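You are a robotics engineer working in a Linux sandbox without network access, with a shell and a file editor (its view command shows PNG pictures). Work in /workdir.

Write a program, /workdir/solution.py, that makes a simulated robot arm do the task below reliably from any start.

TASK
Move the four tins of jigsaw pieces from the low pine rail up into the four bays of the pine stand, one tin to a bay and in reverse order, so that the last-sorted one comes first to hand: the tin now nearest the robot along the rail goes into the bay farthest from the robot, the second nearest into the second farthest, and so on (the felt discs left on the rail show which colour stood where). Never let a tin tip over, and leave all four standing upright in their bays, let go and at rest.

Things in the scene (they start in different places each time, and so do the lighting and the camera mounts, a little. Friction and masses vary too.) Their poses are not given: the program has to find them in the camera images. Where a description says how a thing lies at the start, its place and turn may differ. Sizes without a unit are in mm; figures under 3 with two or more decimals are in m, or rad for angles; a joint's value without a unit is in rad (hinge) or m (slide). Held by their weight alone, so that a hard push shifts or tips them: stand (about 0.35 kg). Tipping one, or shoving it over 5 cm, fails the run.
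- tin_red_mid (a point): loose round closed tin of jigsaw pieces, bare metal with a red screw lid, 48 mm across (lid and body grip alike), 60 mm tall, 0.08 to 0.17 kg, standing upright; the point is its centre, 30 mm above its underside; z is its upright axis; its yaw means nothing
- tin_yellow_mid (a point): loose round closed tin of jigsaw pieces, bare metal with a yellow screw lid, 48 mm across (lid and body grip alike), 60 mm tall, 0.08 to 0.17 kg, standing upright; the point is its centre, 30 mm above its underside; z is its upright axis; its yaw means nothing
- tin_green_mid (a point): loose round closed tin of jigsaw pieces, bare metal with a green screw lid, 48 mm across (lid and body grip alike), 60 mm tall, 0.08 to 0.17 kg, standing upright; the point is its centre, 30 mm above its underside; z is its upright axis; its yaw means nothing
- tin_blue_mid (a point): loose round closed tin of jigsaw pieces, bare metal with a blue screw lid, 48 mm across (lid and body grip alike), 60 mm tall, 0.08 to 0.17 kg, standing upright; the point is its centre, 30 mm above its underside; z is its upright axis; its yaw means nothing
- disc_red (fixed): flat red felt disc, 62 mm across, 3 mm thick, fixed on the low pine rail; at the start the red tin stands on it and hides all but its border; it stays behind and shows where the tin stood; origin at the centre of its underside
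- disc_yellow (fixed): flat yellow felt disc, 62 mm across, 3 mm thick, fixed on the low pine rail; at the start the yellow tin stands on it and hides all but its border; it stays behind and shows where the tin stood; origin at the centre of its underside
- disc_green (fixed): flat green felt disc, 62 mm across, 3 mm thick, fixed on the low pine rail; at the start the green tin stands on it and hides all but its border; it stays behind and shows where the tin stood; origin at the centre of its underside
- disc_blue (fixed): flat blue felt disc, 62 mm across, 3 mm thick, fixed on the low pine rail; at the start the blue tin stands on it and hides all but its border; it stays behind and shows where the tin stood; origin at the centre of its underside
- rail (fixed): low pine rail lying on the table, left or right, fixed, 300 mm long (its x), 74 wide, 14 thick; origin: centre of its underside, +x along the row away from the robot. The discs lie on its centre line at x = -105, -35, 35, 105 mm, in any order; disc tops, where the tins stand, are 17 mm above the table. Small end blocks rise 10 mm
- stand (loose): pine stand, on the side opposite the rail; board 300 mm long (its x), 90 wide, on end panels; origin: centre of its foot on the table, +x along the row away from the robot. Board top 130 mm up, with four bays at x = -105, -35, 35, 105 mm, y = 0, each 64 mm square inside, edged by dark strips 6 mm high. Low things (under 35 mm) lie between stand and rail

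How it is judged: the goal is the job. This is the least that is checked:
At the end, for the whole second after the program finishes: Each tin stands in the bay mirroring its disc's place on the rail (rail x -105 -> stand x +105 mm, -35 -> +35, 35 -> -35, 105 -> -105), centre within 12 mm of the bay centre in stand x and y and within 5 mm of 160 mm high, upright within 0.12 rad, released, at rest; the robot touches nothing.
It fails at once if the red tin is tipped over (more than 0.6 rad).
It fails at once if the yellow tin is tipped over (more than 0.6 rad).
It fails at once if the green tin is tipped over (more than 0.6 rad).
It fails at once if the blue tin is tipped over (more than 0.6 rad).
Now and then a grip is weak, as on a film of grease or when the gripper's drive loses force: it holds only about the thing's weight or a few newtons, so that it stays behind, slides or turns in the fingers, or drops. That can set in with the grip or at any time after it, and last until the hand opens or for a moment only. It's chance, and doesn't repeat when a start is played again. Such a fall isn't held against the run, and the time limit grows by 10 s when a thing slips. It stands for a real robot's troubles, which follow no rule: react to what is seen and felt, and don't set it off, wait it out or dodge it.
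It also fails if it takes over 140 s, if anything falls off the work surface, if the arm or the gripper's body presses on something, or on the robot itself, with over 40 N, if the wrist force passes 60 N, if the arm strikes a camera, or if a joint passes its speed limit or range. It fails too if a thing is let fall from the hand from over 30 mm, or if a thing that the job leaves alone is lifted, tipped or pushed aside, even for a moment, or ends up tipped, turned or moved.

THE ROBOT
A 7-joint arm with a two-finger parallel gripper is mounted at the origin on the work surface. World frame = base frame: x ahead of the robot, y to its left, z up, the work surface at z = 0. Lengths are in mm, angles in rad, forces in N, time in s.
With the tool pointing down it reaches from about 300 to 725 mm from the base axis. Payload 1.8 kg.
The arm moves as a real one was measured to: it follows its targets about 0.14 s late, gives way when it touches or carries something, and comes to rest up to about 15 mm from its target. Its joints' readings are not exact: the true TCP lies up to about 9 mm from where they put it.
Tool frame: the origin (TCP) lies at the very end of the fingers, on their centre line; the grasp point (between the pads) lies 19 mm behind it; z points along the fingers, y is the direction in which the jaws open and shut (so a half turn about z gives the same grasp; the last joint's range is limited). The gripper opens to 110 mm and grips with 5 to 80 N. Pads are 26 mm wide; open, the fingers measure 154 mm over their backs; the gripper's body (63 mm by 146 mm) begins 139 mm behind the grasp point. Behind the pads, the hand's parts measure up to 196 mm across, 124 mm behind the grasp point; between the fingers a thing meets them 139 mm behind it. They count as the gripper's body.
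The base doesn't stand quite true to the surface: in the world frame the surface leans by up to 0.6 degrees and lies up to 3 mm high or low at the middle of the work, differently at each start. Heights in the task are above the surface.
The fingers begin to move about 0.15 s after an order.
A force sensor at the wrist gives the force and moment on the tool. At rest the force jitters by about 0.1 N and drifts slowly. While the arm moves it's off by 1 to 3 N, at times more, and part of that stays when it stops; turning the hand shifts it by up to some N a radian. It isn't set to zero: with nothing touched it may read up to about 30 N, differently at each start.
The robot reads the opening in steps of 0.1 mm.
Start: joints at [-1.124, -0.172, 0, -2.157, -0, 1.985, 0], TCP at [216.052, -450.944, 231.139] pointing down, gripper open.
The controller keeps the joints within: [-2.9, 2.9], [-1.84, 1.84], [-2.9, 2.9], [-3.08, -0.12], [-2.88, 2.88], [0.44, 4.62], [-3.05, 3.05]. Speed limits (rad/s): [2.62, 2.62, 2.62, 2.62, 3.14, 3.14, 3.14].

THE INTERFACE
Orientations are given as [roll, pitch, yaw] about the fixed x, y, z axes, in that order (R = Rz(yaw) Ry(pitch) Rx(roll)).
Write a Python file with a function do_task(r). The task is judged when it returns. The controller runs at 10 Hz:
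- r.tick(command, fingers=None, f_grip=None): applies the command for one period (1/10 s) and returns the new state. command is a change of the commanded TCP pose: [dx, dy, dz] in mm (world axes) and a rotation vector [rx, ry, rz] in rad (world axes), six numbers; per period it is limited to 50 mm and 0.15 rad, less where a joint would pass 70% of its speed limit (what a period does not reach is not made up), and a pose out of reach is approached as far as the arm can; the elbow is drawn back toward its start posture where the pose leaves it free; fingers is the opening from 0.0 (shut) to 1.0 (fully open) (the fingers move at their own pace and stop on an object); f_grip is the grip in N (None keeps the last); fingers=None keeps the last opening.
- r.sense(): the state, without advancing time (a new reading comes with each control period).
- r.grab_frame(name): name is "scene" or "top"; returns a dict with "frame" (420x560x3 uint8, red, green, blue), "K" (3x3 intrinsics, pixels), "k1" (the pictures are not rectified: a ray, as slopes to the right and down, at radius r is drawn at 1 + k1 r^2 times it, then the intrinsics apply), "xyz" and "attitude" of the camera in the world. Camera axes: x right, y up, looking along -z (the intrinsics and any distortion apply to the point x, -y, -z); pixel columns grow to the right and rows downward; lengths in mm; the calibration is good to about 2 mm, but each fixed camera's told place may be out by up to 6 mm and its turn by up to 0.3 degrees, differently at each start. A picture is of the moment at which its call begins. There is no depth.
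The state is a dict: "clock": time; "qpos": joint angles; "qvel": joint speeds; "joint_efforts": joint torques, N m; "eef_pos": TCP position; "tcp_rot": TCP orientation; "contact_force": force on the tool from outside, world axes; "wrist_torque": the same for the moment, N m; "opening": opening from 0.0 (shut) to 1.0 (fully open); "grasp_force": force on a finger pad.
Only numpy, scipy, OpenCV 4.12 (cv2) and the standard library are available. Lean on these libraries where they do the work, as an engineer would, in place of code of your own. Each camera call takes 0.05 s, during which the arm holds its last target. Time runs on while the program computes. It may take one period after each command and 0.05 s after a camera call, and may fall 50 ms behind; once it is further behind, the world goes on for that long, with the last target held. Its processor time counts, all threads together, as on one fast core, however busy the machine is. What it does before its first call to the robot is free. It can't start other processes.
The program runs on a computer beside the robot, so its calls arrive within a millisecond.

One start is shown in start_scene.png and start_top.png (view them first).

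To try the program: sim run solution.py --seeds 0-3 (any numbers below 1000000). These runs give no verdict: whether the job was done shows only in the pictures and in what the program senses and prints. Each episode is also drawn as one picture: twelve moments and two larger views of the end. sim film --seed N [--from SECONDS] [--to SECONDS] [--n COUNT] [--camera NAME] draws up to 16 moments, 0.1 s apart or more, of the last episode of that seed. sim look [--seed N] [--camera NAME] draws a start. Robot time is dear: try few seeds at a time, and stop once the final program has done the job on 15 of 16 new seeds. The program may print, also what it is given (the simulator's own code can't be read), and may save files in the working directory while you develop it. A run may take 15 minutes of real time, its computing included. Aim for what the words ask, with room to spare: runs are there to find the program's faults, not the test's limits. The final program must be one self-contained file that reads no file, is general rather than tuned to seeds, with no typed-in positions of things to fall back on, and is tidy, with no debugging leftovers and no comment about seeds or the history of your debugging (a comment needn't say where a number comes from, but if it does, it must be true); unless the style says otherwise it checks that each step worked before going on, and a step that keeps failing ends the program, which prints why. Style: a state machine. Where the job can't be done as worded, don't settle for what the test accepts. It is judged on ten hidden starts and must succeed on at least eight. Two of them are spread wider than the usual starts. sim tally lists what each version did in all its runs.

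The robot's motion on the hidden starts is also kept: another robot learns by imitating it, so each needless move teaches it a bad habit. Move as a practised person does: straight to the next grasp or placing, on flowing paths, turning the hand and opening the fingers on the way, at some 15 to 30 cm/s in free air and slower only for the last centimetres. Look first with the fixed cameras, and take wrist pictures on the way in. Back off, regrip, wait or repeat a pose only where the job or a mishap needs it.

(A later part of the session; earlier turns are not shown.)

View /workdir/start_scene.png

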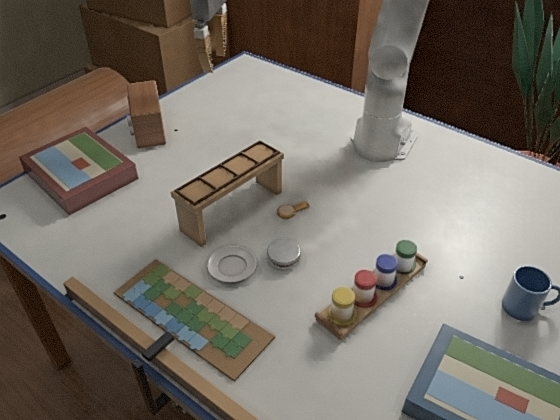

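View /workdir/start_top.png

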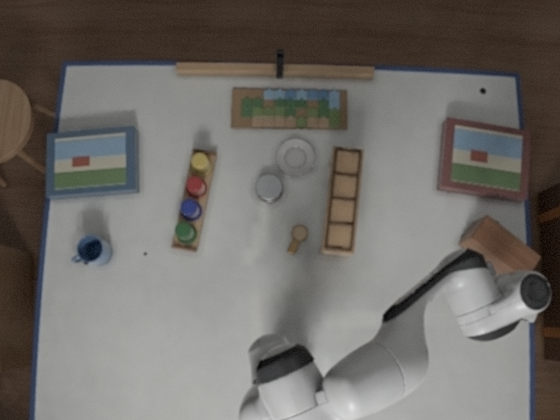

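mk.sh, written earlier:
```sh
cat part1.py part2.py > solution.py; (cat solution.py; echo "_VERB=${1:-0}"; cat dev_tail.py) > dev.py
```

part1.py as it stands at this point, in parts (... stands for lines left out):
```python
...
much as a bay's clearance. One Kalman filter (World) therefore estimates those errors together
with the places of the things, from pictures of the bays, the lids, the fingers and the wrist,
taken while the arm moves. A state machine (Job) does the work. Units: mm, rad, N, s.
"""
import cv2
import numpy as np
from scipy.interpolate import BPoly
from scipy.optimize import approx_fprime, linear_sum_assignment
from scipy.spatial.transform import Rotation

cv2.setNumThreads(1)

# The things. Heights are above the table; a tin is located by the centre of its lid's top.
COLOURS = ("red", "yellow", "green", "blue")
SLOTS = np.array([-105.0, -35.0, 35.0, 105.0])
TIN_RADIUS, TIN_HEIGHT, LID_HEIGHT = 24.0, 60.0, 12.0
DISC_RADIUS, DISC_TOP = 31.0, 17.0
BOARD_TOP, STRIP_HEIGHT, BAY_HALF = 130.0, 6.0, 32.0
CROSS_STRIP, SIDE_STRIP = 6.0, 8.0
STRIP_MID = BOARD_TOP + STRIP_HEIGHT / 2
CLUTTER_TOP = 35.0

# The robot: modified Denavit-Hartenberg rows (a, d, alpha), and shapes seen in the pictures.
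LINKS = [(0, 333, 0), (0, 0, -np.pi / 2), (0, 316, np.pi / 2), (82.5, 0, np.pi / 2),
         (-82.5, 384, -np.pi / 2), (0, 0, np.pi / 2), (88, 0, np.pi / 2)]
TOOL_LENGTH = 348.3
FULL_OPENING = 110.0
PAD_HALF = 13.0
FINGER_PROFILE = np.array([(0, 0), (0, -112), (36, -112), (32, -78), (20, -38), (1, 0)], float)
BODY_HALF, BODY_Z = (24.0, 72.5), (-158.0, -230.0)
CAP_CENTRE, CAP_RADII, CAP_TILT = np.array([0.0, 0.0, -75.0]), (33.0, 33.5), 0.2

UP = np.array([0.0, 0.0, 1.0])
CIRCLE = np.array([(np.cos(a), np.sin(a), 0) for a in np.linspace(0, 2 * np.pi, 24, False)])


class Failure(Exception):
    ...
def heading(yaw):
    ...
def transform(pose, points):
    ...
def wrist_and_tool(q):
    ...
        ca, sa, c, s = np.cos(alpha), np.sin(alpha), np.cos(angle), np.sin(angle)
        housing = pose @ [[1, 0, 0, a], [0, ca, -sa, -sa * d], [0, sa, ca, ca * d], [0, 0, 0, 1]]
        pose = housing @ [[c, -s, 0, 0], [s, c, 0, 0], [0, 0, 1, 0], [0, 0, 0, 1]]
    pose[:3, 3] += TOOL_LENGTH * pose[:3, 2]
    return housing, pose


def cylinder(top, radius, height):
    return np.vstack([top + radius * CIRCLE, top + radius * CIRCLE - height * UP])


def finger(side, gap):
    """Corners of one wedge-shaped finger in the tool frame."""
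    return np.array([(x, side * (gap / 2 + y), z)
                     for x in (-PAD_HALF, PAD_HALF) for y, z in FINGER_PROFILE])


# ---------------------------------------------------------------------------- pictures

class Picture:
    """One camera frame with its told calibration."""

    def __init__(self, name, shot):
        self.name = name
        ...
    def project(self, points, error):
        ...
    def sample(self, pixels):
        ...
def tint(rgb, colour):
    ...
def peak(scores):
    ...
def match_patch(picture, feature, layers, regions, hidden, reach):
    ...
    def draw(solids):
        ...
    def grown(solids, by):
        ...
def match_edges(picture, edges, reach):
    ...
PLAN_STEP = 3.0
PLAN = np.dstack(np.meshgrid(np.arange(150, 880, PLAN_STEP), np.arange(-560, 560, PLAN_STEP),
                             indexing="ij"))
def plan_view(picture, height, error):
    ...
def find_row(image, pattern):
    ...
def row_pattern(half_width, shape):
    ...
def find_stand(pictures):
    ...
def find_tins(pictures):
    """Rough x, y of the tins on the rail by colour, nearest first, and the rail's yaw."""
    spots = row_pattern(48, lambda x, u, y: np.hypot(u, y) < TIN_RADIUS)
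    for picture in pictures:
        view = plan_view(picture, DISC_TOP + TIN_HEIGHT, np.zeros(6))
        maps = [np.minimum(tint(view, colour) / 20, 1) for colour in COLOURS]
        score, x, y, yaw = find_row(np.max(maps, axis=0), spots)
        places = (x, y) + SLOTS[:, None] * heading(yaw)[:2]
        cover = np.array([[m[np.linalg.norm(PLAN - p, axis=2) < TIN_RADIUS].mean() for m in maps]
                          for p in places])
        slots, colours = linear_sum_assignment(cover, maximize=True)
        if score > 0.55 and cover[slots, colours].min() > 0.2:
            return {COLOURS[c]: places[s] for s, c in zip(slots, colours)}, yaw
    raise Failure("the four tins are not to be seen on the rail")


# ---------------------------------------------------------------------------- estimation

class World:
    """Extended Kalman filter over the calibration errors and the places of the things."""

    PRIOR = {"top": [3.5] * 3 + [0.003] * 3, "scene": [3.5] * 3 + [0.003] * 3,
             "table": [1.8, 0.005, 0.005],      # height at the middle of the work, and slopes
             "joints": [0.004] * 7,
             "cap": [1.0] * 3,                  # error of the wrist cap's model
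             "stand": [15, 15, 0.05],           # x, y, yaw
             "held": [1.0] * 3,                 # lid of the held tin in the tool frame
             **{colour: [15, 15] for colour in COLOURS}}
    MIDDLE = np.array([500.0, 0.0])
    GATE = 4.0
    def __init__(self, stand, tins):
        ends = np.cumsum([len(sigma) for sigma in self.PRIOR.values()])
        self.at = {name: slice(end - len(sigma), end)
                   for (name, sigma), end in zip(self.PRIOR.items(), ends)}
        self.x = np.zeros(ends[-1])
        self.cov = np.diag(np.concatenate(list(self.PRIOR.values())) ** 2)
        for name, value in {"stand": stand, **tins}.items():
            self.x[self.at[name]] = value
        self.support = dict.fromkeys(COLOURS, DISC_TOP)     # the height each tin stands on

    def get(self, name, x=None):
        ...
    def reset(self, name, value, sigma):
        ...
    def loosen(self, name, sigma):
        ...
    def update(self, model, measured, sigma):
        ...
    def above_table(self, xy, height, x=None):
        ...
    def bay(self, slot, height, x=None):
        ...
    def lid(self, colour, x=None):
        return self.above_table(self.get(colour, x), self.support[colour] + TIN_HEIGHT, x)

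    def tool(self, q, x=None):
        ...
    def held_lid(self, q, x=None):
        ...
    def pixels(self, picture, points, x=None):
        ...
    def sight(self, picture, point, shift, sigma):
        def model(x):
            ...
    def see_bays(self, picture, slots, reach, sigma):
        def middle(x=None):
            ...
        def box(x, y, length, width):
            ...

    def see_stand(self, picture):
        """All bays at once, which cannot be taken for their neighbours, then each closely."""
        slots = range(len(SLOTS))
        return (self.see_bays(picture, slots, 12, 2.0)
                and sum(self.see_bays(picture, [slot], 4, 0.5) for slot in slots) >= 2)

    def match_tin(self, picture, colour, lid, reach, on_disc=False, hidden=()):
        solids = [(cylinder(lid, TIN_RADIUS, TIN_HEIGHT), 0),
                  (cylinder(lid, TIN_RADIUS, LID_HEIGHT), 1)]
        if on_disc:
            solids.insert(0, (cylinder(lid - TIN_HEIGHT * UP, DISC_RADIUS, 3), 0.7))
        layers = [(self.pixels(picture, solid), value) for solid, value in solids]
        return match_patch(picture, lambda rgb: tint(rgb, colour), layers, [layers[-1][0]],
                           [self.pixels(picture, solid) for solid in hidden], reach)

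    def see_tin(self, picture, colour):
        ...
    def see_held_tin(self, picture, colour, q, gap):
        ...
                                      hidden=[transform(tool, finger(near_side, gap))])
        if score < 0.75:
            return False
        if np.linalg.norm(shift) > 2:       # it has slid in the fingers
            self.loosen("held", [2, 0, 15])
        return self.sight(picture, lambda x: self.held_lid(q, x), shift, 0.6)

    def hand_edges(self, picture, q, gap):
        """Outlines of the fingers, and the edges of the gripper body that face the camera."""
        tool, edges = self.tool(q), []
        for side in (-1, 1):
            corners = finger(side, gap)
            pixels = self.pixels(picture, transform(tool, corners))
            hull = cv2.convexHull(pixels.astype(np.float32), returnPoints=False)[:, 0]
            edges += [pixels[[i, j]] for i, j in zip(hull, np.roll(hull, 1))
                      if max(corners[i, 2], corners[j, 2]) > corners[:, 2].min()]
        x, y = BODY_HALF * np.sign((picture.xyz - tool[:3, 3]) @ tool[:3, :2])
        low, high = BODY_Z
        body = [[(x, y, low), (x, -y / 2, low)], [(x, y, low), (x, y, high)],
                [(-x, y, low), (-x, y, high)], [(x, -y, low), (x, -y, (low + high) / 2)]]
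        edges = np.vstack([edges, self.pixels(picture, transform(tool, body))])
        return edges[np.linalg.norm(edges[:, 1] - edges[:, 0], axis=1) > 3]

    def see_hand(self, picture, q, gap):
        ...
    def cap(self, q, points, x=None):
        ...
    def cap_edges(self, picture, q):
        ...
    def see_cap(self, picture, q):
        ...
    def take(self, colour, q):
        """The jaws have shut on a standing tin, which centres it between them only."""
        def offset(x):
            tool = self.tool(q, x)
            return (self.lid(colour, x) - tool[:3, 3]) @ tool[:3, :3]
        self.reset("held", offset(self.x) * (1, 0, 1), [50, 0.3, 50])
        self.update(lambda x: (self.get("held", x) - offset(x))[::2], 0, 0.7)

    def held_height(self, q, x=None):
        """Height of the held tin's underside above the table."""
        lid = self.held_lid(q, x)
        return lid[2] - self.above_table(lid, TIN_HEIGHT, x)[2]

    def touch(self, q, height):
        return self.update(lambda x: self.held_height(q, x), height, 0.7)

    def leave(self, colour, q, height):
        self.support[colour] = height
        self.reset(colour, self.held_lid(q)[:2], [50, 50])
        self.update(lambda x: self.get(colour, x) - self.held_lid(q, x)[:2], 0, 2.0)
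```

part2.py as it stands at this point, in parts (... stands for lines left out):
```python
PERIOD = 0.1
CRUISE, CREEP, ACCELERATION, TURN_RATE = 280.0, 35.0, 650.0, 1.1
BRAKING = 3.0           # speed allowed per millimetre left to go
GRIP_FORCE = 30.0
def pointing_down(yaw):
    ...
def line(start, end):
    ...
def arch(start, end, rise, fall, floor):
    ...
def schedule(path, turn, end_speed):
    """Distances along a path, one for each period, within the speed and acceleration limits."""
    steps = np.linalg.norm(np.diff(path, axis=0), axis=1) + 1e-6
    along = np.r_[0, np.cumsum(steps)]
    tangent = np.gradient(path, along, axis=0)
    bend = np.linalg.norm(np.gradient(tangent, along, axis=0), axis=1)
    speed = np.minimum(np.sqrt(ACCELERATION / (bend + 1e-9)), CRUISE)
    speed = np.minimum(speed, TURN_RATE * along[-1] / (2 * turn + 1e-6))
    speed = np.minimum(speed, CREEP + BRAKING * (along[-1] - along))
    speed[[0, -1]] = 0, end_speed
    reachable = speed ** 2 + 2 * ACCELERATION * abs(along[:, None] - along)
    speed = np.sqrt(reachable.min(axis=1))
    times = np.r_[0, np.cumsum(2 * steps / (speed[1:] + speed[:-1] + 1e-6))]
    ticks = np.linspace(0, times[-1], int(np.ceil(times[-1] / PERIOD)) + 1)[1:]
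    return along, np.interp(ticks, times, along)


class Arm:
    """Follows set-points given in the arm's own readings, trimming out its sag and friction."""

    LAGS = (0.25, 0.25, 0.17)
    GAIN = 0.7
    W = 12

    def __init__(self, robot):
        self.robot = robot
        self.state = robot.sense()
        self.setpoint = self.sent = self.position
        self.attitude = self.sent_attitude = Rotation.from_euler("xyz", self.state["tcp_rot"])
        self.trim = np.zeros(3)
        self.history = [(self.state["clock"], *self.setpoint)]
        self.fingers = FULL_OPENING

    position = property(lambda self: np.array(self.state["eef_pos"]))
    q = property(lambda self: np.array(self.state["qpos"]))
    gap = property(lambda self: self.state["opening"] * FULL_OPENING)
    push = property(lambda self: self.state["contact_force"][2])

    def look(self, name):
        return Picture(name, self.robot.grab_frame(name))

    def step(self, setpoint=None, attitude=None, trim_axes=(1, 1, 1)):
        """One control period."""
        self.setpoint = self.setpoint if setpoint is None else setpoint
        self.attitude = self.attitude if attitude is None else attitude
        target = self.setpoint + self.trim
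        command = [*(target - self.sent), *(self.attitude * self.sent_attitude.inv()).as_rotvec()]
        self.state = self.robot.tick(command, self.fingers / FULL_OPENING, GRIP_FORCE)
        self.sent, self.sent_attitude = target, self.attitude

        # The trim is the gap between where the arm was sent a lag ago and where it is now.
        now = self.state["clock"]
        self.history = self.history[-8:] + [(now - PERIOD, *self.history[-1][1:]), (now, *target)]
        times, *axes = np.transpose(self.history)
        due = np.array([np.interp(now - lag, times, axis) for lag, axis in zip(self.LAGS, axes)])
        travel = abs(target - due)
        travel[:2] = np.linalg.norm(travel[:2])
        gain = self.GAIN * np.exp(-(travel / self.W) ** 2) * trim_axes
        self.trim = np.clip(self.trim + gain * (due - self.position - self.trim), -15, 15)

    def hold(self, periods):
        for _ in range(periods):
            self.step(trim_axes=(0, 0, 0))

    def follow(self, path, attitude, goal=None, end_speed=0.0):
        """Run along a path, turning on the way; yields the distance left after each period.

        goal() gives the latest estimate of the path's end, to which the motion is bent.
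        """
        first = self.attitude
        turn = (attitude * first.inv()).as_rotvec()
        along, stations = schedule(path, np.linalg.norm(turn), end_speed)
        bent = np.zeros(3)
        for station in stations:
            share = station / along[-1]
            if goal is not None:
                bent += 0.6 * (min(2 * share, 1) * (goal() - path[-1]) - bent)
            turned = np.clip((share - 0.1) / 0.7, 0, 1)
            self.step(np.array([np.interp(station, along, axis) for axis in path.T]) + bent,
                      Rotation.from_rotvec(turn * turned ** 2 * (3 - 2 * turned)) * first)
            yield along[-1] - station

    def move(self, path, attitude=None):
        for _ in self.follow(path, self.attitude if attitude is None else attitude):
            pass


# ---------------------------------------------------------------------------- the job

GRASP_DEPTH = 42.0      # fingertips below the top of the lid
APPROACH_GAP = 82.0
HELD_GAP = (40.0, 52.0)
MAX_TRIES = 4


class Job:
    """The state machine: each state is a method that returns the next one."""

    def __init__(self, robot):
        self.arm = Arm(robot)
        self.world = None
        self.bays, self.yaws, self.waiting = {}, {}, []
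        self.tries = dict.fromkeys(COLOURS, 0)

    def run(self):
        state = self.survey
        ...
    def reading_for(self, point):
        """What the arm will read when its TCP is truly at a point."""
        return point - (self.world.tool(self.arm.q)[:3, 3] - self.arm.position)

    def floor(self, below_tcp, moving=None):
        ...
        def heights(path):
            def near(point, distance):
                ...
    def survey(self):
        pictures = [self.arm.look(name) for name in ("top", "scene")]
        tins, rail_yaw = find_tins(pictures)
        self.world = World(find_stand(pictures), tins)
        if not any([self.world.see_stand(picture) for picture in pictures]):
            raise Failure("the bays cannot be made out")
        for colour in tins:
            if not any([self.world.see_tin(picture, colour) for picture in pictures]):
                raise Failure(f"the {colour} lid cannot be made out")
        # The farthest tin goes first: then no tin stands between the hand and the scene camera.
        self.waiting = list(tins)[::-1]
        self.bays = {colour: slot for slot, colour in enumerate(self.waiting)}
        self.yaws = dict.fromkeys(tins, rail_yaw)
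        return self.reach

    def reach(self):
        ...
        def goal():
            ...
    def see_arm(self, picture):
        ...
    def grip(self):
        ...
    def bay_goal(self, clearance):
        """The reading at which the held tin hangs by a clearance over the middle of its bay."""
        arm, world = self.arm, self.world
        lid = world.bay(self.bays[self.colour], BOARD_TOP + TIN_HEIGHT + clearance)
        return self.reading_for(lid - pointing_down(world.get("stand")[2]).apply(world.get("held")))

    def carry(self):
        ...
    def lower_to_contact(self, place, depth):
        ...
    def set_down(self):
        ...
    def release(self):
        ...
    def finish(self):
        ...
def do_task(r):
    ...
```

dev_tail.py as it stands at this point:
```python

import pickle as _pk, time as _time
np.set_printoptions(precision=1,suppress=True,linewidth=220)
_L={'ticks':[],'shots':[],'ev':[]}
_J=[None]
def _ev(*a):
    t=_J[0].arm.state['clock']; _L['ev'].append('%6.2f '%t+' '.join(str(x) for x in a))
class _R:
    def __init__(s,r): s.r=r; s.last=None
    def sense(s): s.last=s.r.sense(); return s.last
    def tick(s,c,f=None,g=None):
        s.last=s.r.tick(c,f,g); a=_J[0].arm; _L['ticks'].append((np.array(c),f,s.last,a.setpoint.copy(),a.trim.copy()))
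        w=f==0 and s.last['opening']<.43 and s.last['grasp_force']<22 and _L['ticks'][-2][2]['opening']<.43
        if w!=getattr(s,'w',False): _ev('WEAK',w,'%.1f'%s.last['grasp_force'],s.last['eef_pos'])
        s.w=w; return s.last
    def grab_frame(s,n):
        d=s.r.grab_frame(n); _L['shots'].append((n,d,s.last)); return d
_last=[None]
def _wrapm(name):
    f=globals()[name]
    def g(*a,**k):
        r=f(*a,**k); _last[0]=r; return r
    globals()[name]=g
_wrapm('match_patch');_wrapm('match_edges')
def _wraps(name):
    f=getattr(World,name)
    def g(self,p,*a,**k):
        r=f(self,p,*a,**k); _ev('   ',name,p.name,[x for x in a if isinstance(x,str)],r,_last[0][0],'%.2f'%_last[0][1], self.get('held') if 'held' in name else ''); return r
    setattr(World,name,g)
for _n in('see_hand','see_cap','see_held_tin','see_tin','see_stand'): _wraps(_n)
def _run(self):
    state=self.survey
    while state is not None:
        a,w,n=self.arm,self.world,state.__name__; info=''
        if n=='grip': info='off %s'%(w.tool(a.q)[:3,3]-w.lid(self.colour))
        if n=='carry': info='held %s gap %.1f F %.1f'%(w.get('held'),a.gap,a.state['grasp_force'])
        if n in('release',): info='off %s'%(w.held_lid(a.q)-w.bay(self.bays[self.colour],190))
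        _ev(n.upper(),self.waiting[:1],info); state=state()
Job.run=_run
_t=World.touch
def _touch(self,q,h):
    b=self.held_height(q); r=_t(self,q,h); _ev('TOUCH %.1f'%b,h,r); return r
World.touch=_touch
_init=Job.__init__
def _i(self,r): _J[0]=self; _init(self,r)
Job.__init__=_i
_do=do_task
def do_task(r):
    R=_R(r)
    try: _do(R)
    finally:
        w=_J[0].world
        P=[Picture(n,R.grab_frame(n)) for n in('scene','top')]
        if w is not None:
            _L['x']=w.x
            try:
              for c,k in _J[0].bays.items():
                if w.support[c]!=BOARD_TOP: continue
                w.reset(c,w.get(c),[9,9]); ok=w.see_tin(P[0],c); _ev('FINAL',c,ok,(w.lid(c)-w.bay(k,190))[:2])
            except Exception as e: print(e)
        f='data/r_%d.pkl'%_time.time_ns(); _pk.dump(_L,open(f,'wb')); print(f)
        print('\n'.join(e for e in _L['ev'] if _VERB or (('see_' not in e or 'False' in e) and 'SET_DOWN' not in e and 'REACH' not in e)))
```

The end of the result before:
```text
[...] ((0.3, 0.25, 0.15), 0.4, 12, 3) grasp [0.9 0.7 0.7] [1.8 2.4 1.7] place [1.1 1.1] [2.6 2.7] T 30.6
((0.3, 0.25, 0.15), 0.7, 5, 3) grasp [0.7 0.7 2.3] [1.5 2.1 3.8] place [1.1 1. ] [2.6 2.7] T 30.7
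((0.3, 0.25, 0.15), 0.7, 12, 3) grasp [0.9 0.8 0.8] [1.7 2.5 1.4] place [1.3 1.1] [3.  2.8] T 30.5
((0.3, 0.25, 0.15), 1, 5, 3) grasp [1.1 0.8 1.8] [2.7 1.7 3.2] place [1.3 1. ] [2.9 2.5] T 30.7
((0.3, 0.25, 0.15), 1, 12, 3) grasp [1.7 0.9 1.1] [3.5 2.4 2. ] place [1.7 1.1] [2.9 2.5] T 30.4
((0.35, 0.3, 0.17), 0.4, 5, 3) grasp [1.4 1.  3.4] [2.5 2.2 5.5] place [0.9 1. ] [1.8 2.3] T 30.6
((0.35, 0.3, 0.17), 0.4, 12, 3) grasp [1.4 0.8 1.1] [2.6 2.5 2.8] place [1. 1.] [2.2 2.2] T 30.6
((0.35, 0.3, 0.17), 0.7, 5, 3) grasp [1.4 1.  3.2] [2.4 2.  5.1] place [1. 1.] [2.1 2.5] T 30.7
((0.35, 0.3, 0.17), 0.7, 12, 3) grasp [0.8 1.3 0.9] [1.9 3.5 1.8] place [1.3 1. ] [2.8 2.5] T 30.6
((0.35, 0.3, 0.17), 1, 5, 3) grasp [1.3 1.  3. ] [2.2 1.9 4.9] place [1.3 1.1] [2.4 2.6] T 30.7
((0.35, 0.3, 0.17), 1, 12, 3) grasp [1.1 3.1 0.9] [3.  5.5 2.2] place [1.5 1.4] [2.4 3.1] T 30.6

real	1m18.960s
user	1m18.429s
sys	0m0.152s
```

```bash
cd /workdir; python3 - <<'E'
s=open('part1.py').read()
def rep(a,b):
    global s
    assert s.count(a)==1,a
    s=s.replace(a,b)
def between(a,b,new):
    global s
    i=s.index(a); j=s.index(b,i) if b else len(s); s=s[:i]+new+s[j:]
rep("approx_fprime, linear_sum_assignment","approx_fprime, least_squares, linear_sum_assignment")
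rep("import Rotation\n","import Rotation, Slerp\n")
rep("DISC_RADIUS, DISC_TOP = 31.0, 17.0\n","DISC_RADIUS, DISC_TOP = 31.0, 17.0\nBOARD_HALF = np.array([150.0, 45.0])\n")
rep("TOOL_LENGTH = 348.3\n","""TOOL_LENGTH = 348.3
# Joint ranges for planning: inside the limits, and clear of a folded or stretched elbow.
JOINT_RANGE = np.array([(-2.7, 2.7), (-1.6, 1.6), (-0.1, 0.1), (-2.9, -0.6), (-2.6, 2.6),
                        (0.65, 3.6), (-2.8, 2.8)])
""")
between("def cylinder(","def finger(",'''def solve_joints(point, attitude, seed):
    """Joint angles near seed that give a tool pose, or None if there are none in range."""
    def error(q):
        tool = wrist_and_tool(q)[1]
        return np.r_[(tool[:3, 3] - point) / 300, (tool[:3, :3] - attitude.as_matrix()).ravel()]
    fit = least_squares(error, np.clip(seed, *JOINT_RANGE.T), bounds=JOINT_RANGE.T, max_nfev=25)
    return fit.x if fit.cost < 1e-5 else None


def cylinder(top, radius, height, axis=UP):
    """Points round both ends of a cylinder whose axis is upright or level."""
    ring = CIRCLE if axis[2] else CIRCLE[:, :2] @ [UP, np.cross(UP, axis)]
    return np.vstack([top + radius * ring, top + radius * ring - height * axis])


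''')
rep("# ---------------------------------------------------------------------------- pictures",'''def hand_points(gap):
    """Points over the fingers, the gripper body and the wrist, in the tool frame."""
    rings = [(x, y, z) for x in (-32, 32) for y in np.linspace(-98, 98, 7) for z in (-140, -230)]
    wrist = [cylinder(np.array([0, 0, z]), 75, 50) for z in (-260, -360)]
    fingers = [np.linspace(a, b, 4) for side in (-1, 1)
               for a, b in zip(finger(side, gap), finger(side, gap)[1:])]
    return np.vstack([rings, *wrist, *fingers])


# ---------------------------------------------------------------------------- pictures''')
rep("**{colour: [15, 15] for colour in COLOURS}}","**{colour: [15, 15, 0] for colour in COLOURS}}     # x, y, height of its support")
between("        for name, value in {\"stand\"","    def get(",'''        self.x[self.at["stand"]] = stand
        for colour, place in tins.items():
            self.x[self.at[colour]] = *place, DISC_TOP
        self.axis = dict.fromkeys(COLOURS, UP)      # from each tin's base to its lid

''')
rep("        return self.above_table(self.get(colour, x), self.support[colour] + TIN_HEIGHT, x)\n",'''        place = self.get(colour, x)
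        return self.above_table(place, place[2] + (TIN_HEIGHT if self.upright(colour)
                                                   else TIN_RADIUS), x)

    def upright(self, colour):
        return self.axis[colour][2] == 1

    def in_stand(self, points):
        """Places along and across the stand, from its middle."""
        *centre, yaw = self.get("stand")
        return (points[..., :2] - centre) @ np.array([heading(yaw), heading(yaw + np.pi / 2)]).T[:2]

    def clearance(self, points, ignored):
        """Least distance from some points to the stand and to the tins but one."""
        def outside(aside, top):
            return np.maximum(aside, points[:, 2] - top).min()
        gaps = [outside((abs(self.in_stand(points)) - BOARD_HALF).max(1), BOARD_TOP + STRIP_HEIGHT)]
        for colour in set(COLOURS) - {ignored}:
            middle = self.lid(colour) - self.axis[colour] * TIN_HEIGHT / 2
            gaps.append(outside(np.linalg.norm((points - middle)[:, :2], axis=1) - TIN_RADIUS,
                                middle[2] + TIN_HEIGHT / 2))
        return min(gaps)
''')
between("    def match_tin(","    def hand_edges(",'''    def match_tin(self, picture, colour, lid, reach, axis=UP, on_disc=False, hidden=()):
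        solids = [(cylinder(lid - LID_HEIGHT * axis, TIN_RADIUS, TIN_HEIGHT - LID_HEIGHT, axis), 0),
                  (cylinder(lid, TIN_RADIUS, LID_HEIGHT, axis), 1)]
        region = self.pixels(picture, solids[1][0])
        if (picture.xyz - lid) @ axis < 0:
            solids.reverse()
        if on_disc:
            solids.insert(0, (cylinder(lid - TIN_HEIGHT * UP, DISC_RADIUS, 3), 0.7))
        return match_patch(picture, lambda rgb: tint(rgb, colour),
                           [(self.pixels(picture, solid), value) for solid, value in solids],
                           [region], [self.pixels(picture, solid) for solid in hidden], reach)

    def near_finger(self, picture, q, gap):
        tool = self.tool(q)
        return transform(tool, finger(np.sign((picture.xyz - tool[:3, 3]) @ tool[:3, 1]), gap))

    def see_tin(self, picture, colour, reach=7, hidden=()):
        shift, score = self.match_tin(picture, colour, self.lid(colour), reach, self.axis[colour],
                                      self.get(colour)[2] == DISC_TOP, hidden)
        return score > 0.7 and self.sight(picture, lambda x: self.lid(colour, x), shift, 0.5)

    def find_fallen_tin(self, colour, pictures, first_top, disc):
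        """Look for a patch of the lid's colour that is new, and fit a tin to it in both views."""
        top = pictures[0]
        new = (tint(top.rgb, colour) > 8) & (cv2.blur(tint(first_top.rgb, colour), (3, 3)) < 3)
        new = new.astype(np.uint8)
        felt = self.pixels(top, self.above_table(disc, DISC_TOP) + (DISC_RADIUS + 6) * CIRCLE)
        cv2.fillConvexPoly(new, np.int32(np.round(felt)), 0)
        _, _, stats, centres = cv2.connectedComponentsWithStats(new)
        areas = stats[1:, cv2.CC_STAT_AREA]
        patches = [centres[1 + i] for i in np.argsort(-areas)[:2] if areas[i] >= 15]
        poses = [(UP, TIN_HEIGHT)] + [(heading(yaw), TIN_RADIUS)
                                      for yaw in np.linspace(0, 2 * np.pi, 36, False)]
        fits = []
        for pixel in patches:
            for support in (0.0, DISC_TOP - 3, BOARD_TOP):
                for height in (TIN_HEIGHT, TIN_RADIUS):
                    xy = least_squares(lambda p: self.pixels(
                        top, self.above_table(p, support + height)) - pixel, self.MIDDLE).x
                    if support == BOARD_TOP and (abs(self.in_stand(xy)) > BOARD_HALF + 10).any():
                        continue
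                    for axis in (axis for axis, h in poses if h == height):
                        lid = self.above_table(xy, support + height) + axis * LID_HEIGHT / 3
                        scores = [self.match_tin(p, colour, lid, 4, axis)[1] for p in pictures]
                        fits.append((sum(scores), (*lid[:2], support), axis))
        if not fits:
            return False
        _, place, self.axis[colour] = max(fits, key=lambda fit: fit[0])
        self.reset(colour, place, [8, 8, 6])
        return any([self.see_tin(picture, colour) for picture in pictures])

    def see_held_tin(self, picture, colour, q, gap):
        shift, score = self.match_tin(picture, colour, self.held_lid(q), 14,
                                      hidden=[self.near_finger(picture, q, gap)])
        if score < 0.75:
            return False
        if np.linalg.norm(shift) > 2:
            self.allow_slide()
        return self.sight(picture, lambda x: self.held_lid(q, x), shift, 0.6)

    def allow_slide(self):
        self.loosen("held", [1, 0, 10])

''')
rep("The jaws have shut on a standing tin,","The jaws have shut on a tin,")
between("    def leave(",None,'''    def leave(self, colour, q, support):
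        """The held tin has been stood on a support of known height."""
        self.axis[colour] = UP
        self.reset(colour, (*self.held_lid(q)[:2], support), [50, 50, 0])
        self.update(lambda x: self.get(colour, x)[:2] - self.held_lid(q, x)[:2], 0, 3.0)
''')
open('part1.py','w').write(s)
E
cat > part2.py <<'E'


# ---------------------------------------------------------------------------- motion

PERIOD = 0.1
CRUISE, CREEP, ACCELERATION, TURN_RATE = 280.0, 35.0, 650.0, 1.1
BRAKING = 3.0           # speed allowed per millimetre left to go
GRIP_FORCE = 30.0


def pointing_down(yaw):
    return Rotation.from_euler("xyz", [np.pi, 0, yaw])


def line(start, end):
    return np.linspace(start, end, max(10, int(np.linalg.norm(end - start))))


def arch(start, end, rise, fall, floor):
    """A path straight up by rise, over in one curve above floor(points), and down by fall."""
    first, last = start + rise * UP, end + fall * UP
    level = 0.3 * (last - first) * (1, 1, 0)
    handles = np.array([30.0, 40.0])
    for _ in range(40):
        controls = np.array([first, first + (handles[0] * UP if rise else level),
                             last + (handles[1] * UP if fall else -level), last])
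        curve = BPoly(controls[:, None], [0, 1])(np.linspace(0, 1, 200))
        aside = np.minimum(*(np.linalg.norm((curve - p)[:, :2], axis=1) for p in (start, end)))
        low = (curve[:, 2] < floor(curve)) & (aside > 14)
        if not low.any():
            break
        handles += 6 * np.array([low[:100].any(), low[100:].any()])
    return np.vstack([line(start, first)[:-1 if rise else 0], curve,
                      line(last, end)[1:None if fall else 0]])


def schedule(path, turn, end_speed):
    """Distances along a path: of its points, and to be reached in each period."""
    steps = np.linalg.norm(np.diff(path, axis=0), axis=1) + 1e-3
    along = np.r_[0, np.cumsum(steps)]
    tangent = np.gradient(path, along, axis=0)
    bend = np.linalg.norm(np.gradient(tangent, along, axis=0), axis=1)
    speed = np.minimum(np.sqrt(ACCELERATION / (bend + 1e-9)), CREEP + BRAKING * (along[-1] - along))
    speed = np.minimum(speed, min(CRUISE, TURN_RATE * along[-1] / (2 * turn + 1e-6)))
    speed[[0, -1]] = 0, end_speed
    speed = np.sqrt((speed ** 2 + 2 * ACCELERATION * abs(along[:, None] - along)).min(axis=1))
    times = np.r_[0, np.cumsum(2 * steps / (speed[1:] + speed[:-1]))]
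    ticks = np.linspace(0, times[-1], int(np.ceil(times[-1] / PERIOD)) + 1)[1:]
    return along, np.interp(ticks, times, along)


class Arm:
    """Follows set-points given in the arm's own readings, trimming out its sag and friction."""

    LAGS = (0.32, 0.28, 0.16)       # by which x, y and z trail their targets
    TRIM_GAIN = 0.45

    def __init__(self, robot):
        self.robot = robot
        self.state = robot.sense()
        self.setpoint = self.sent = self.position
        self.attitude = Rotation.from_euler("xyz", self.state["tcp_rot"])
        self.trim, self.stride = np.zeros(3), np.zeros(3)
        self.targets = [(self.state["clock"], *self.sent)]
        self.pushes = [self.state["contact_force"][2]]
        self.fingers, self.force = FULL_OPENING, GRIP_FORCE

    @property
    def position(self):
        return np.array(self.state["eef_pos"])

    @property
    def q(self):
        return np.array(self.state["qpos"])

    @property
    def gap(self):
        return self.state["opening"] * FULL_OPENING

    @property
    def weak(self):
        return self.state["grasp_force"] < 0.85 * GRIP_FORCE

    @property
    def pressing(self):
        """Upward force on the tool, over its recent level."""
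        return self.pushes[-1] - np.median(self.pushes)

    def look(self, name):
        return Picture(name, self.robot.grab_frame(name))

    def step(self, setpoint, attitude=None, trim_axes=(1, 1, 1)):
        """One control period."""
        attitude = self.attitude if attitude is None else attitude
        target = setpoint + self.trim
        command = [*(target - self.sent), *(attitude * self.attitude.inv()).as_rotvec()]
        self.state = self.robot.tick(command, self.fingers / FULL_OPENING, self.force)
        now = self.state["clock"]
        self.targets = self.targets[-10:] + [(now - PERIOD, *self.sent), (now, *target)]
        self.pushes = self.pushes[-12:] + [self.state["contact_force"][2]]
        self.stride = setpoint - self.setpoint
        self.setpoint, self.sent, self.attitude = setpoint, target, attitude

        # The trim follows the gap between where the arm was sent a lag ago and where it is now,
        # on the axes that move slowly enough for that gap to be trusted.
        times, *axes = np.transpose(self.targets)
        due = np.array([np.interp(now - lag, times, axis) for lag, axis in zip(self.LAGS, axes)])
        travel = abs(target - due)
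        travel[:2] = np.linalg.norm(travel[:2])
        gain = self.TRIM_GAIN * np.exp(-(travel / 12) ** 2) * trim_axes
        self.trim = np.clip(self.trim + gain * (due - self.position - self.trim), -15, 15)

    def hold(self, periods):
        for _ in range(periods):
            self.step(self.setpoint, trim_axes=(0, 0, 0))

    def brake(self):
        for _ in range(3):
            self.step(self.setpoint + 0.5 * self.stride)
        self.hold(2)

    def ease(self):
        """Stop pressing on what the hand has met."""
        self.step(np.r_[self.setpoint[:2], self.position[2] - 1], trim_axes=(0, 0, 0))

    def follow(self, path, attitude, goal=None, end_speed=0.0):
        """Run along a path, turning on the way; yields the distance left after each period.

        goal() gives the latest estimate of the path's end, toward which the motion is bent.
        """
        turn = Slerp([0, 1], Rotation.concatenate([self.attitude, attitude]))
        along, stations = schedule(path, (attitude * self.attitude.inv()).magnitude(), end_speed)
        bent = np.zeros(3)
        for station in stations:
            share = station / along[-1]
            if goal is not None:
                bent += 0.6 * (min(2 * share, 1) * (goal() - path[-1]) - bent)
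            turned = np.clip((share - 0.1) / 0.7, 0, 1)
            self.step(np.array([np.interp(station, along, axis) for axis in path.T]) + bent,
                      turn(turned ** 2 * (3 - 2 * turned)))
            yield along[-1] - station

    def move(self, path, attitude=None, end_speed=0.0):
        for _ in self.follow(path, self.attitude if attitude is None else attitude, None, end_speed):
            pass

    def lower_to_contact(self, place, depth):
        """Creep down, steering for place(); returns the joints at first contact, or None."""
        touched = None
        for _ in range(int(depth / (CREEP * PERIOD))):
            height = self.position[2]
            self.step(np.r_[place()[:2], self.setpoint[2] - CREEP * PERIOD], trim_axes=(1, 1, 0))
            stalled = height - self.position[2] < 0.2 * CREEP * PERIOD
            if self.pressing < 2.2:
                touched = None
            elif touched is not None:
                return touched
            elif stalled:
                return self.q
            else:
                touched = self.q
        return None


# ---------------------------------------------------------------------------- the job

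GRASP_DEPTH = 43.0      # fingertips below the top of the lid
APPROACH_GAP, SNUG_GAP = 82.0, 58.0
HELD_GAP = (40.0, 52.0)
HOVER = STRIP_HEIGHT + 5
BAY_TOLERANCE = 10.0
TURNING_HEIGHT = 240.0  # where the hand may be tilted freely
MAX_TRIES = 5


class Job:
    """The state machine: each state is a method that returns the next one.

    survey -> (reach -> grip -> carry -> set_down -> release) for each tin -> finish.
    A mishap leads to recover, and from there to reach, or to stand_up for a tin on its side.
    """

    def __init__(self, robot):
        self.arm = Arm(robot)
        self.lookout = self.arm.position, self.arm.attitude
        self.world = self.first_top = None
        self.discs, self.bays, self.yaws = {}, {}, {}
        self.waiting = []
        self.tries = dict.fromkeys(COLOURS, 0)
        self.landings = 0

    def run(self):
        state = self.survey
        while state is not None:
            state = state()

    # Helpers.

    @property
    def colour(self):
        return self.waiting[0]

    def count_try(self):
        self.tries[self.colour] += 1
        if self.tries[self.colour] > MAX_TRIES:
            raise Failure(f"the {self.colour} tin is not in its bay after {MAX_TRIES} tries")

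    def mishap(self, what):
        print(f"The {self.colour} tin {what}.")
        return self.recover

    def reading_for(self, point):
        """What the arm will read when its TCP is truly at a point."""
        return point - (self.world.tool(self.arm.q)[:3, 3] - self.arm.position)

    def over_bay(self, clearance=0.0):
        """The reading at which the held tin hangs by a clearance over the middle of its bay."""
        world = self.world
        lid = world.bay(self.bays[self.colour], BOARD_TOP + TIN_HEIGHT + clearance)
        return self.reading_for(lid - pointing_down(world.get("stand")[2]).apply(world.get("held")))

    def in_bay(self, colour):
        world = self.world
        offset = world.in_stand(world.lid(colour)) - (SLOTS[self.bays[colour]], 0)
        return (world.upright(colour) and world.get(colour)[2] > BOARD_TOP / 2
                and abs(offset).max() < BAY_TOLERANCE)

    def floor(self, path, held=None):
        """The lowest safe TCP height at each point of a path."""
        world = self.world

        def near(point, distance):
            return np.linalg.norm(path[:, :2] - point[:2], axis=1) < distance

        tops = [np.full(len(path), CLUTTER_TOP)]
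        tops += [near(world.bay(slot, 0), 125) * (BOARD_TOP + STRIP_HEIGHT)
                 for slot in range(len(SLOTS))]
        tops += [near(world.lid(c), 95) * (world.get(c)[2] + TIN_HEIGHT)
                 for c in COLOURS if c != held]
        return np.max(tops, axis=0) + (TIN_HEIGHT - GRASP_DEPTH if held else 0) + 11

    def empty_path(self, end, fall):
        """A path for the empty hand, which first rises clear of what is around it."""
        start = self.arm.setpoint
        rise = self.floor(start[None])[0] - 6 - start[2]
        return arch(start, end, rise if rise > 1 else 0, fall, self.floor)

    def clearance(self, point, attitude, gap):
        return self.world.clearance(point + attitude.apply(hand_points(gap)), self.colour)

    def observe(self, name, holding=False):
        arm, world = self.arm, self.world
        picture = arm.look(name)
        if name == "top":
            world.see_cap(picture, arm.q)
        else:
            world.see_hand(picture, arm.q, arm.gap)
            if holding:
                world.see_held_tin(picture, self.colour, arm.q, arm.gap)

    def shut(self):
        """Close the jaws; says whether they hold a tin."""
        arm = self.arm
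        arm.fingers, arm.force = SNUG_GAP, GRIP_FORCE
        arm.hold(1)
        arm.fingers = 0
        for _ in range(6):
            arm.hold(1)
            if not arm.weak:
                break
        return HELD_GAP[0] < arm.gap < HELD_GAP[1]

    def let_go(self, gap):
        self.arm.fingers = gap
        self.arm.ease()
        self.arm.hold(2)

    # The usual course.

    def survey(self):
        pictures = [self.arm.look(name) for name in ("top", "scene")]
        tins, rail_yaw = find_tins(pictures)
        world = self.world = World(find_stand(pictures), tins)
        if not any([world.see_stand(picture) for picture in pictures]):
            raise Failure("the bays cannot be made out")
        for colour in tins:
            if not any([world.see_tin(picture, colour) for picture in pictures]):
                raise Failure(f"the {colour} lid cannot be made out")
        # The farthest tin goes first: then no tin stands between the hand and the scene camera.
        self.waiting = list(tins)[::-1]
        self.bays = {colour: slot for slot, colour in enumerate(self.waiting)}
        self.discs = {colour: world.lid(colour)[:2] for colour in tins}
        self.yaws = dict.fromkeys(tins, rail_yaw)
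        self.first_top = pictures[0]
        return self.reach

    def reach(self):
        arm, world, colour = self.arm, self.world, self.colour
        looks = [(75, "scene")]
        if not any(self.tries.values()):
            looks = [(150, "top"), (115, "scene")] + looks
        self.count_try()

        def goal():
            return self.reading_for(world.lid(colour) - GRASP_DEPTH * UP)

        arm.fingers = APPROACH_GAP
        for left in arm.follow(self.empty_path(goal(), GRASP_DEPTH + 8),
                               pointing_down(self.yaws[colour]), goal):
            if left < GRASP_DEPTH and arm.pressing > 10:
                arm.ease()
                return self.mishap("or something beside it is in the fingers' way")
            if looks and left < looks[0][0]:
                self.observe(looks.pop(0)[1])
        return self.grip

    def grip(self):
        arm = self.arm
        if not self.shut():
            return self.mishap("is not between the fingers")
        if arm.weak:
            print(f"The grip on the {self.colour} tin is weak.")
            self.count_try()
            arm.fingers = SNUG_GAP
            arm.hold(3)
            return self.grip
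        self.world.take(self.colour, arm.q)
        self.landings = 0
        return self.carry

    def carry(self):
        arm, world = self.arm, self.world
        path = arch(arm.setpoint, self.over_bay(HOVER), 45, 35,
                    lambda points: self.floor(points, self.colour))
        length = np.linalg.norm(np.diff(path, axis=0), axis=1).sum()
        looks = [(length - 40, "scene"), (85, "top"), (55, "scene")]
        unseen_slide, watched = False, length
        for left in arm.follow(path, pointing_down(world.get("stand")[2]),
                               lambda: self.over_bay(HOVER), end_speed=CREEP):
            if arm.gap < HELD_GAP[0]:
                return self.mishap("has slipped from the fingers")
            if left < 40 and arm.pressing > 6:
                break
            if arm.weak:
                arm.force, unseen_slide = 2 * GRIP_FORCE, True
            name = None
            if looks and left < looks[0][0]:
                name = looks.pop(0)[1]
            elif unseen_slide and left < 0.6 * watched - 5:
                name = "scene"
            if name == "scene" and unseen_slide:
                world.allow_slide()
                unseen_slide, watched = False, left
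            if name:
                self.observe(name, holding=True)
        return self.set_down

    def set_down(self):
        arm, world = self.arm, self.world
        contact = arm.lower_to_contact(self.over_bay, 45)
        if arm.gap < HELD_GAP[0]:
            return self.mishap("has slipped from the fingers")
        if contact is None:
            raise Failure(f"no board is felt under the {self.colour} tin")
        self.landings += 1
        if arm.weak or abs(world.held_height(contact) - BOARD_TOP) > STRIP_HEIGHT / 2:
            # It may have slid in the fingers or met a strip: a picture tells which.
            arm.ease()
            world.allow_slide()
            self.observe("scene", holding=True)
            contact = arm.q
        if world.held_height(contact) > BOARD_TOP + 0.7 * STRIP_HEIGHT and self.landings < 3:
            print(f"The {self.colour} tin stops short of the board.")
            arm.move(line(arm.setpoint, arm.setpoint + 12 * UP))
            self.observe("top")
            arm.move(line(arm.setpoint, np.r_[self.over_bay()[:2], arm.setpoint[2]]))
            return self.set_down
        world.touch(contact, BOARD_TOP)
        return self.release

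    def release(self):
        arm, world, colour = self.arm, self.world, self.colour
        world.leave(colour, arm.q, BOARD_TOP)
        self.let_go(APPROACH_GAP)
        picture = arm.look("scene")
        seen = world.see_tin(picture, colour, hidden=[world.near_finger(picture, arm.q, arm.gap)])
        if arm.gap < SNUG_GAP:
            raise Failure("the fingers do not open")
        if not (seen and self.in_bay(colour)):
            return self.mishap("is not seen in its bay")
        self.waiting.pop(0)
        return self.reach if self.waiting else self.finish

    def finish(self):
        """Draw back on the side away from the scene camera, and look the row over."""
        arm, world = self.arm, self.world
        yaw = world.get("stand")[2]
        away = -50 * heading(yaw) - 90 * heading(yaw + np.pi / 2) + 80 * UP
        arm.move(self.empty_path(arm.setpoint + away, 0))
        arm.hold(2)
        picture = arm.look("scene")
        for colour in COLOURS:
            world.loosen(colour, [2, 2, 0])
            if not (world.see_tin(picture, colour) and self.in_bay(colour)):
                self.waiting = [colour]
                return self.mishap("is not seen in its bay")
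        return None

    # After a mishap.

    def recover(self):
        """Find out where the tins are now, and take up the job from there."""
        arm, world, colour = self.arm, self.world, self.colour
        arm.fingers = APPROACH_GAP
        arm.brake()
        if world.upright(colour) and not self.in_bay(colour):       # it may have stayed behind
            world.loosen(colour, [3, 3, 0])
            picture = arm.look("scene")
            if world.get(colour)[2] == DISC_TOP and world.see_tin(
                    picture, colour, hidden=[world.near_finger(picture, arm.q, arm.gap)]):
                return self.reach
        arm.move(self.empty_path(self.lookout[0], 0), self.lookout[1])
        arm.hold(2)
        return self.search

    def search(self):
        arm, world = self.arm, self.world
        pictures = [arm.look(name) for name in ("top", "scene")]
        world.loosen("stand", [2, 2, 0.01])
        for picture in pictures:
            world.see_stand(picture)
        for colour in COLOURS:
            world.loosen(colour, [4, 4, 0])
            if world.upright(colour) and all(world.see_tin(p, colour) for p in pictures[::-1]):
                continue
            if not world.find_fallen_tin(colour, pictures, self.first_top, self.discs[colour]):
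                raise Failure(f"the {colour} tin is nowhere to be seen")
        # A tin that is astray goes first, as it may lie in another one's way.
        self.waiting = sorted((colour for colour in self.bays if not self.in_bay(colour)),
                              key=lambda colour: world.get(colour)[2] == DISC_TOP)
        if not self.waiting:
            return None
        if not world.upright(self.colour):
            return self.stand_up
        grasp = world.lid(self.colour) - GRASP_DEPTH * UP
        self.yaws[self.colour] = max(np.linspace(-1.5, 1.5, 21), key=lambda yaw: min(
            self.clearance(grasp, pointing_down(yaw), APPROACH_GAP), 30) - 3 * abs(yaw))
        return self.reach

    def feasible(self, poses):
        """Whether the joints can follow from where they are through some (point, attitude)s."""
        q, start, first = self.arm.q, self.arm.position, self.arm.attitude
        for end, last in poses:
            turn = Slerp([0, 1], Rotation.concatenate([first, last]))
            for share in (0.25, 0.5, 0.75, 1):
                q = solve_joints(start + share * (end - start), turn(share), q)
                if q is None:
                    return False
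            start, first = end, last
        return True

    def plan_righting(self):
        """Poses for taking a lying tin with the hand leaning, and for standing it on its disc."""
        world, colour = self.world, self.colour
        axis = world.axis[colour]
        middle = world.lid(colour) - axis * TIN_HEIGHT / 2
        stood = world.above_table(self.discs[colour], DISC_TOP + TIN_HEIGHT / 2)
        across, yaw = np.cross(UP, axis), np.arctan2(axis[1], axis[0])
        plans = []
        for lean in np.radians([45, 35, 55, 25, 65]):
            for flip in (0, np.pi):
                taking = Rotation.from_rotvec(lean * across) * pointing_down(yaw + flip)
                take = middle + taking.apply((0, 0, 12))
                if self.clearance(take, taking, APPROACH_GAP) < 3:
                    continue
                for swing in np.radians(np.arange(-120, 121, 20)):
                    putting = (Rotation.from_rotvec(swing * UP)
                               * Rotation.from_rotvec(-np.pi / 2 * across) * taking)
                    put = stood + putting.apply((0, 0, 12))
                    room = min(self.clearance(put, putting, SNUG_GAP), 15)
                    outward = -putting.apply(UP)[1] * np.sign(stood[1])
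                    if room > 3 and outward < 0.3:
                        cost = 3 * abs(lean - np.pi / 4) + 0.5 * abs(swing) - room / 10
                        plans.append((cost, (take, taking), (put, putting)))

        def over(pose):
            return np.r_[pose[0][:2], TURNING_HEIGHT], pose[1]

        barred = set()
        for _, take, put in sorted(plans, key=lambda plan: plan[0]):
            if id(take[1]) in barred or not self.feasible([over(take), take]):
                barred.add(id(take[1]))
            elif self.feasible([over(take), over(put), put]):
                return take, put
        raise Failure(f"the {colour} tin lies where the hand cannot stand it up")

    def go_over(self, point, attitude):
        """Rise to where the hand may tilt, and cross to above a point."""
        arm = self.arm
        start, end = (np.r_[p[:2], TURNING_HEIGHT] for p in (arm.setpoint, point))
        if arm.setpoint[2] < TURNING_HEIGHT - 20:
            arm.move(line(arm.setpoint, start))
        arm.move(line(arm.setpoint, end), attitude)

    def stand_up(self):
        arm, world, colour = self.arm, self.world, self.colour
        self.count_try()
        (take, taking), (put, putting) = self.plan_righting()
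        self.go_over(take, taking)
        for left in arm.follow(line(arm.setpoint, self.reading_for(take)), taking):
            if left < 2 * TIN_RADIUS and arm.pressing > 6:
                arm.ease()
                break
        arm.hold(1)
        held = self.shut()
        if held:
            world.take(colour, arm.q)
            self.go_over(put, putting)
        if held and arm.gap > HELD_GAP[0]:
            arm.move(line(arm.setpoint, self.reading_for(put + 15 * UP)), end_speed=CREEP)
            if arm.lower_to_contact(lambda: self.reading_for(put), 45) is None:
                raise Failure(f"no rail is felt under the {colour} tin")
            world.leave(colour, arm.q, DISC_TOP)
        self.let_go(SNUG_GAP + 4)
        arm.move(line(arm.setpoint, arm.setpoint + arm.attitude.apply((0, 0, -50)) + 15 * UP))
        self.go_over(arm.setpoint, pointing_down(self.yaws[colour]))
        return self.recover


def do_task(r):
    try:
        Job(r).run()
    except Failure as failure:
        print("Stopped:", failure)
    else:
        print("All four tins stand in their bays.")
E
python3 - <<'E'
s=open('dev_tail.py').read()
a=s.index("            try:\n              for c,k");b=s.index("        f='data/r_")
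s=s[:a]+"            _ev('FINAL',*[(c,str(w.in_stand(w.lid(c))-(SLOTS[k],0))) for c,k in _J[0].bays.items()])\n"+s[b:]
s=s.replace("s.last['grasp_force']<22","s.last['grasp_force']<25.5").replace("if w!=getattr(s,'w',False): _ev('WEAK',w,'%.1f'%s.last['grasp_force'],s.last['eef_pos'])","if w!=getattr(s,'w',False): _ev('WEAK',w,[round(t[2]['grasp_force'],1) for t in _L['ticks'][-3:]],s.last['eef_pos'])")
s=s.replace("        s.last=s.r.tick(c,f,g);","        f=_hook(f); s.last=s.r.tick(c,f,g);")
s=s.replace("class _R:","def _hook(f): return f\nclass _R:")
s=s.replace("if n in('release',)","if n in('stand_up','reach'): info=str(w.get(self.colour))+str(w.axis[self.colour]*10)\n        if n in('release',)")
s=s.replace(" and 'REACH' not in e"," and 'REACH' not in e and 'GRIP' not in e")
open('dev_tail.py','w').write(s)
E
sh mk.sh; sim run dev.py --seeds 12-15
```

```text
seed 12: ran (35.04 s, 0.19 s of it while the program computed)
  peaks (forces smoothed over 0.04 s; joint_speed as a share of its limit): {'wrist_N': 6.37, 'joint_speed': 0.27}
  printed:
    All four tins stand in their bays.
    data/r_1799214182702949407.pkl
      0.00 SURVEY [] 
      3.24 CARRY ['blue'] held [  1.2   0.  -42.2] gap 45.5 F 29.9
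      7.49 TOUCH 128.0 130.0 True
      7.49 RELEASE ['blue'] off [ 2.3  0.8 -0.3]
     11.69 CARRY ['green'] held [  0.5   0.  -44.5] gap 45.4 F 30.0
     15.74 TOUCH 129.9 130.0 True
     15.74 RELEASE ['green'] off [ 1.1  0.3 -0.1]
     19.84 CARRY ['yellow'] held [ -0.2   0.  -43.7] gap 45.4 F 30.0
     23.69 TOUCH 130.8 130.0 True
     23.69 RELEASE ['yellow'] off [ 0.9 -0.6  0.2]
     27.69 CARRY ['red'] held [ -0.8   0.  -42.6] gap 45.4 F 30.0
     31.64 TOUCH 130.7 130.0 True
     31.64 RELEASE ['red'] off [ 0.7 -0.8  0.2]
     31.94 FINISH [] 
     33.59 FINAL ('blue', '[4.6 0.6]') ('green', '[ 2.  -0.7]') ('yellow', '[ 0.7 -0.7]') ('red', '[ 1.1 -0.2]')
seed 13: ran (34.33 s, 0.18 s of it while the program computed)
  peaks (forces smoothed over 0.04 s; joint_speed as a share of its limit): {'wrist_N': 5.58, 'joint_speed': 0.51}
  printed:
    All four tins stand in their bays.
    data/r_1799214181145577984.pkl
      0.00 SURVEY [] 
      3.93 CARRY ['blue'] held [  1.2   0.  -43. ] gap 45.4 F 30.0
      7.78 TOUCH 131.0 130.0 True
      7.78 RELEASE ['blue'] off [ 2.4 -0.2  0.1]
     11.78 CARRY ['green'] held [  1.9   0.  -42.1] gap 45.5 F 29.9
     15.53 TOUCH 129.7 130.0 True
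     15.53 RELEASE ['green'] off [ 2.9 -0.7 -0.2]
     19.43 CARRY ['yellow'] held [  0.5   0.  -41.8] gap 45.5 F 29.9
     23.18 TOUCH 130.2 130.0 True
     23.18 RELEASE ['yellow'] off [ 2.7 -0.8 -0. ]
     27.08 CARRY ['red'] held [  1.7   0.  -41.3] gap 45.5 F 29.9
     30.93 TOUCH 130.2 130.0 True
     30.93 RELEASE ['red'] off [ 3.4 -0.6  0. ]
     31.23 FINISH [] 
     32.88 FINAL ('blue', '[ 4.6 -0. ]') ('green', '[4.9 0.1]') ('yellow', '[2.2 0.1]') ('red', '[ 4. -0.]')
seed 14: ran (34.66 s, 0.21 s of it while the program computed)
  peaks (forces smoothed over 0.04 s; joint_speed as a share of its limit): {'wrist_N': 6.43, 'joint_speed': 0.27}
  printed:
    All four tins stand in their bays.
    data/r_1799214187358968838.pkl
      0.00 SURVEY [] 
      3.86 CARRY ['blue'] held [  1.4   0.  -42. ] gap 45.6 F 29.8
      3.86 WEAK True [0.1, 29.8, 20.3] [ 550.8 -303.5   38.2]
      7.96 TOUCH 128.8 130.0 True
      7.96 RELEASE ['blue'] off [ 1.5  1.3 -0.1]
      7.96 WEAK False [16.8, 16.8, 16.8] [359.1  93.5 143.8]
     11.91 CARRY ['yellow'] held [ -0.1   0.  -43.6] gap 45.0 F 30.0
     15.56 TOUCH 129.0 130.0 True
     15.56 RELEASE ['yellow'] off [ 1.3  1.6 -0.1]
     19.46 CARRY ['green'] held [ -0.5   0.  -43.5] gap 45.0 F 30.0
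     23.21 TOUCH 130.2 130.0 True
     23.21 RELEASE ['green'] off [ 0.7 -0.5  0.1]
     27.21 CARRY ['red'] held [ -0.4   0.  -42.9] gap 45.0 F 30.0
     31.26 TOUCH 130.4 130.0 True
     31.26 RELEASE ['red'] off [ 0.8 -0.7  0.1]
     31.56 FINISH [] 
     33.21 FINAL ('blue', '[2.  1.2]') ('yellow', '[3.8 1.2]') ('green', '[-0.2 -1.6]') ('red', '[ 0.8 -0.3]')
seed 15: ran (36.8 s, 0.2 s of it while the program computed)
  peaks (forces smoothed over 0.04 s; joint_speed as a share of its limit): {'wrist_N': 6.31, 'joint_speed': 0.32}
  printed:
    All four tins stand in their bays.
    data/r_1799214195294536634.pkl
      0.00 SURVEY [] 
      4.45 CARRY ['yellow'] held [ -1.    0.  -43.9] gap 45.5 F 29.9
      5.30 WEAK True [29.9, 29.9, 22.1] [607.1 105.3 121. ]
      5.80     see_hand scene [] False [1.3 2.8] 0.85 
      6.95     see_cap top [] False [-3.5 -2.5] 1.00 
      8.80 TOUCH 130.6 130.0 True
      8.80 RELEASE ['yellow'] off [ 0.8 -0.9  0. ]
      8.80 WEAK False [20.8, 20.8, 20.8] [ 402.6 -302.5  136.7]
     12.95 CARRY ['blue'] held [  0.8   0.  -43.6] gap 45.0 F 30.0
     15.40     see_cap top [] False [-3.7 -2.3] 1.00 
     16.90 TOUCH 128.0 130.0 True
     16.90 RELEASE ['blue'] off [ 2.1  0.9 -0.5]
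     21.00 CARRY ['red'] held [  0.2   0.  -43.1] gap 45.0 F 30.0
     24.95 TOUCH 130.6 130.0 True
     24.95 RELEASE ['red'] off [2.  1.  0.1]
     29.15 CARRY ['green'] held [  0.6   0.  -42.6] gap 45.0 F 30.0
     33.30 TOUCH 130.4 130.0 True
     33.30 RELEASE ['green'] off [2.3 2.1 0.1]
     33.60 FINISH [] 
     35.35 FINAL ('yellow', '[1.2 0.8]') ('blue', '[3.4 2.2]') ('red', '[3.4 1.9]') ('green', '[5.2 3.9]')
seed 12 drawn, picture: /workdir/pics/film_24_12.png
seed 13 drawn, picture: /workdir/pics/film_24_13.png
seed 14 drawn, picture: /workdir/pics/film_24_14.png
seed 15 drawn, picture: /workdir/pics/film_24_15.png
4 run
```

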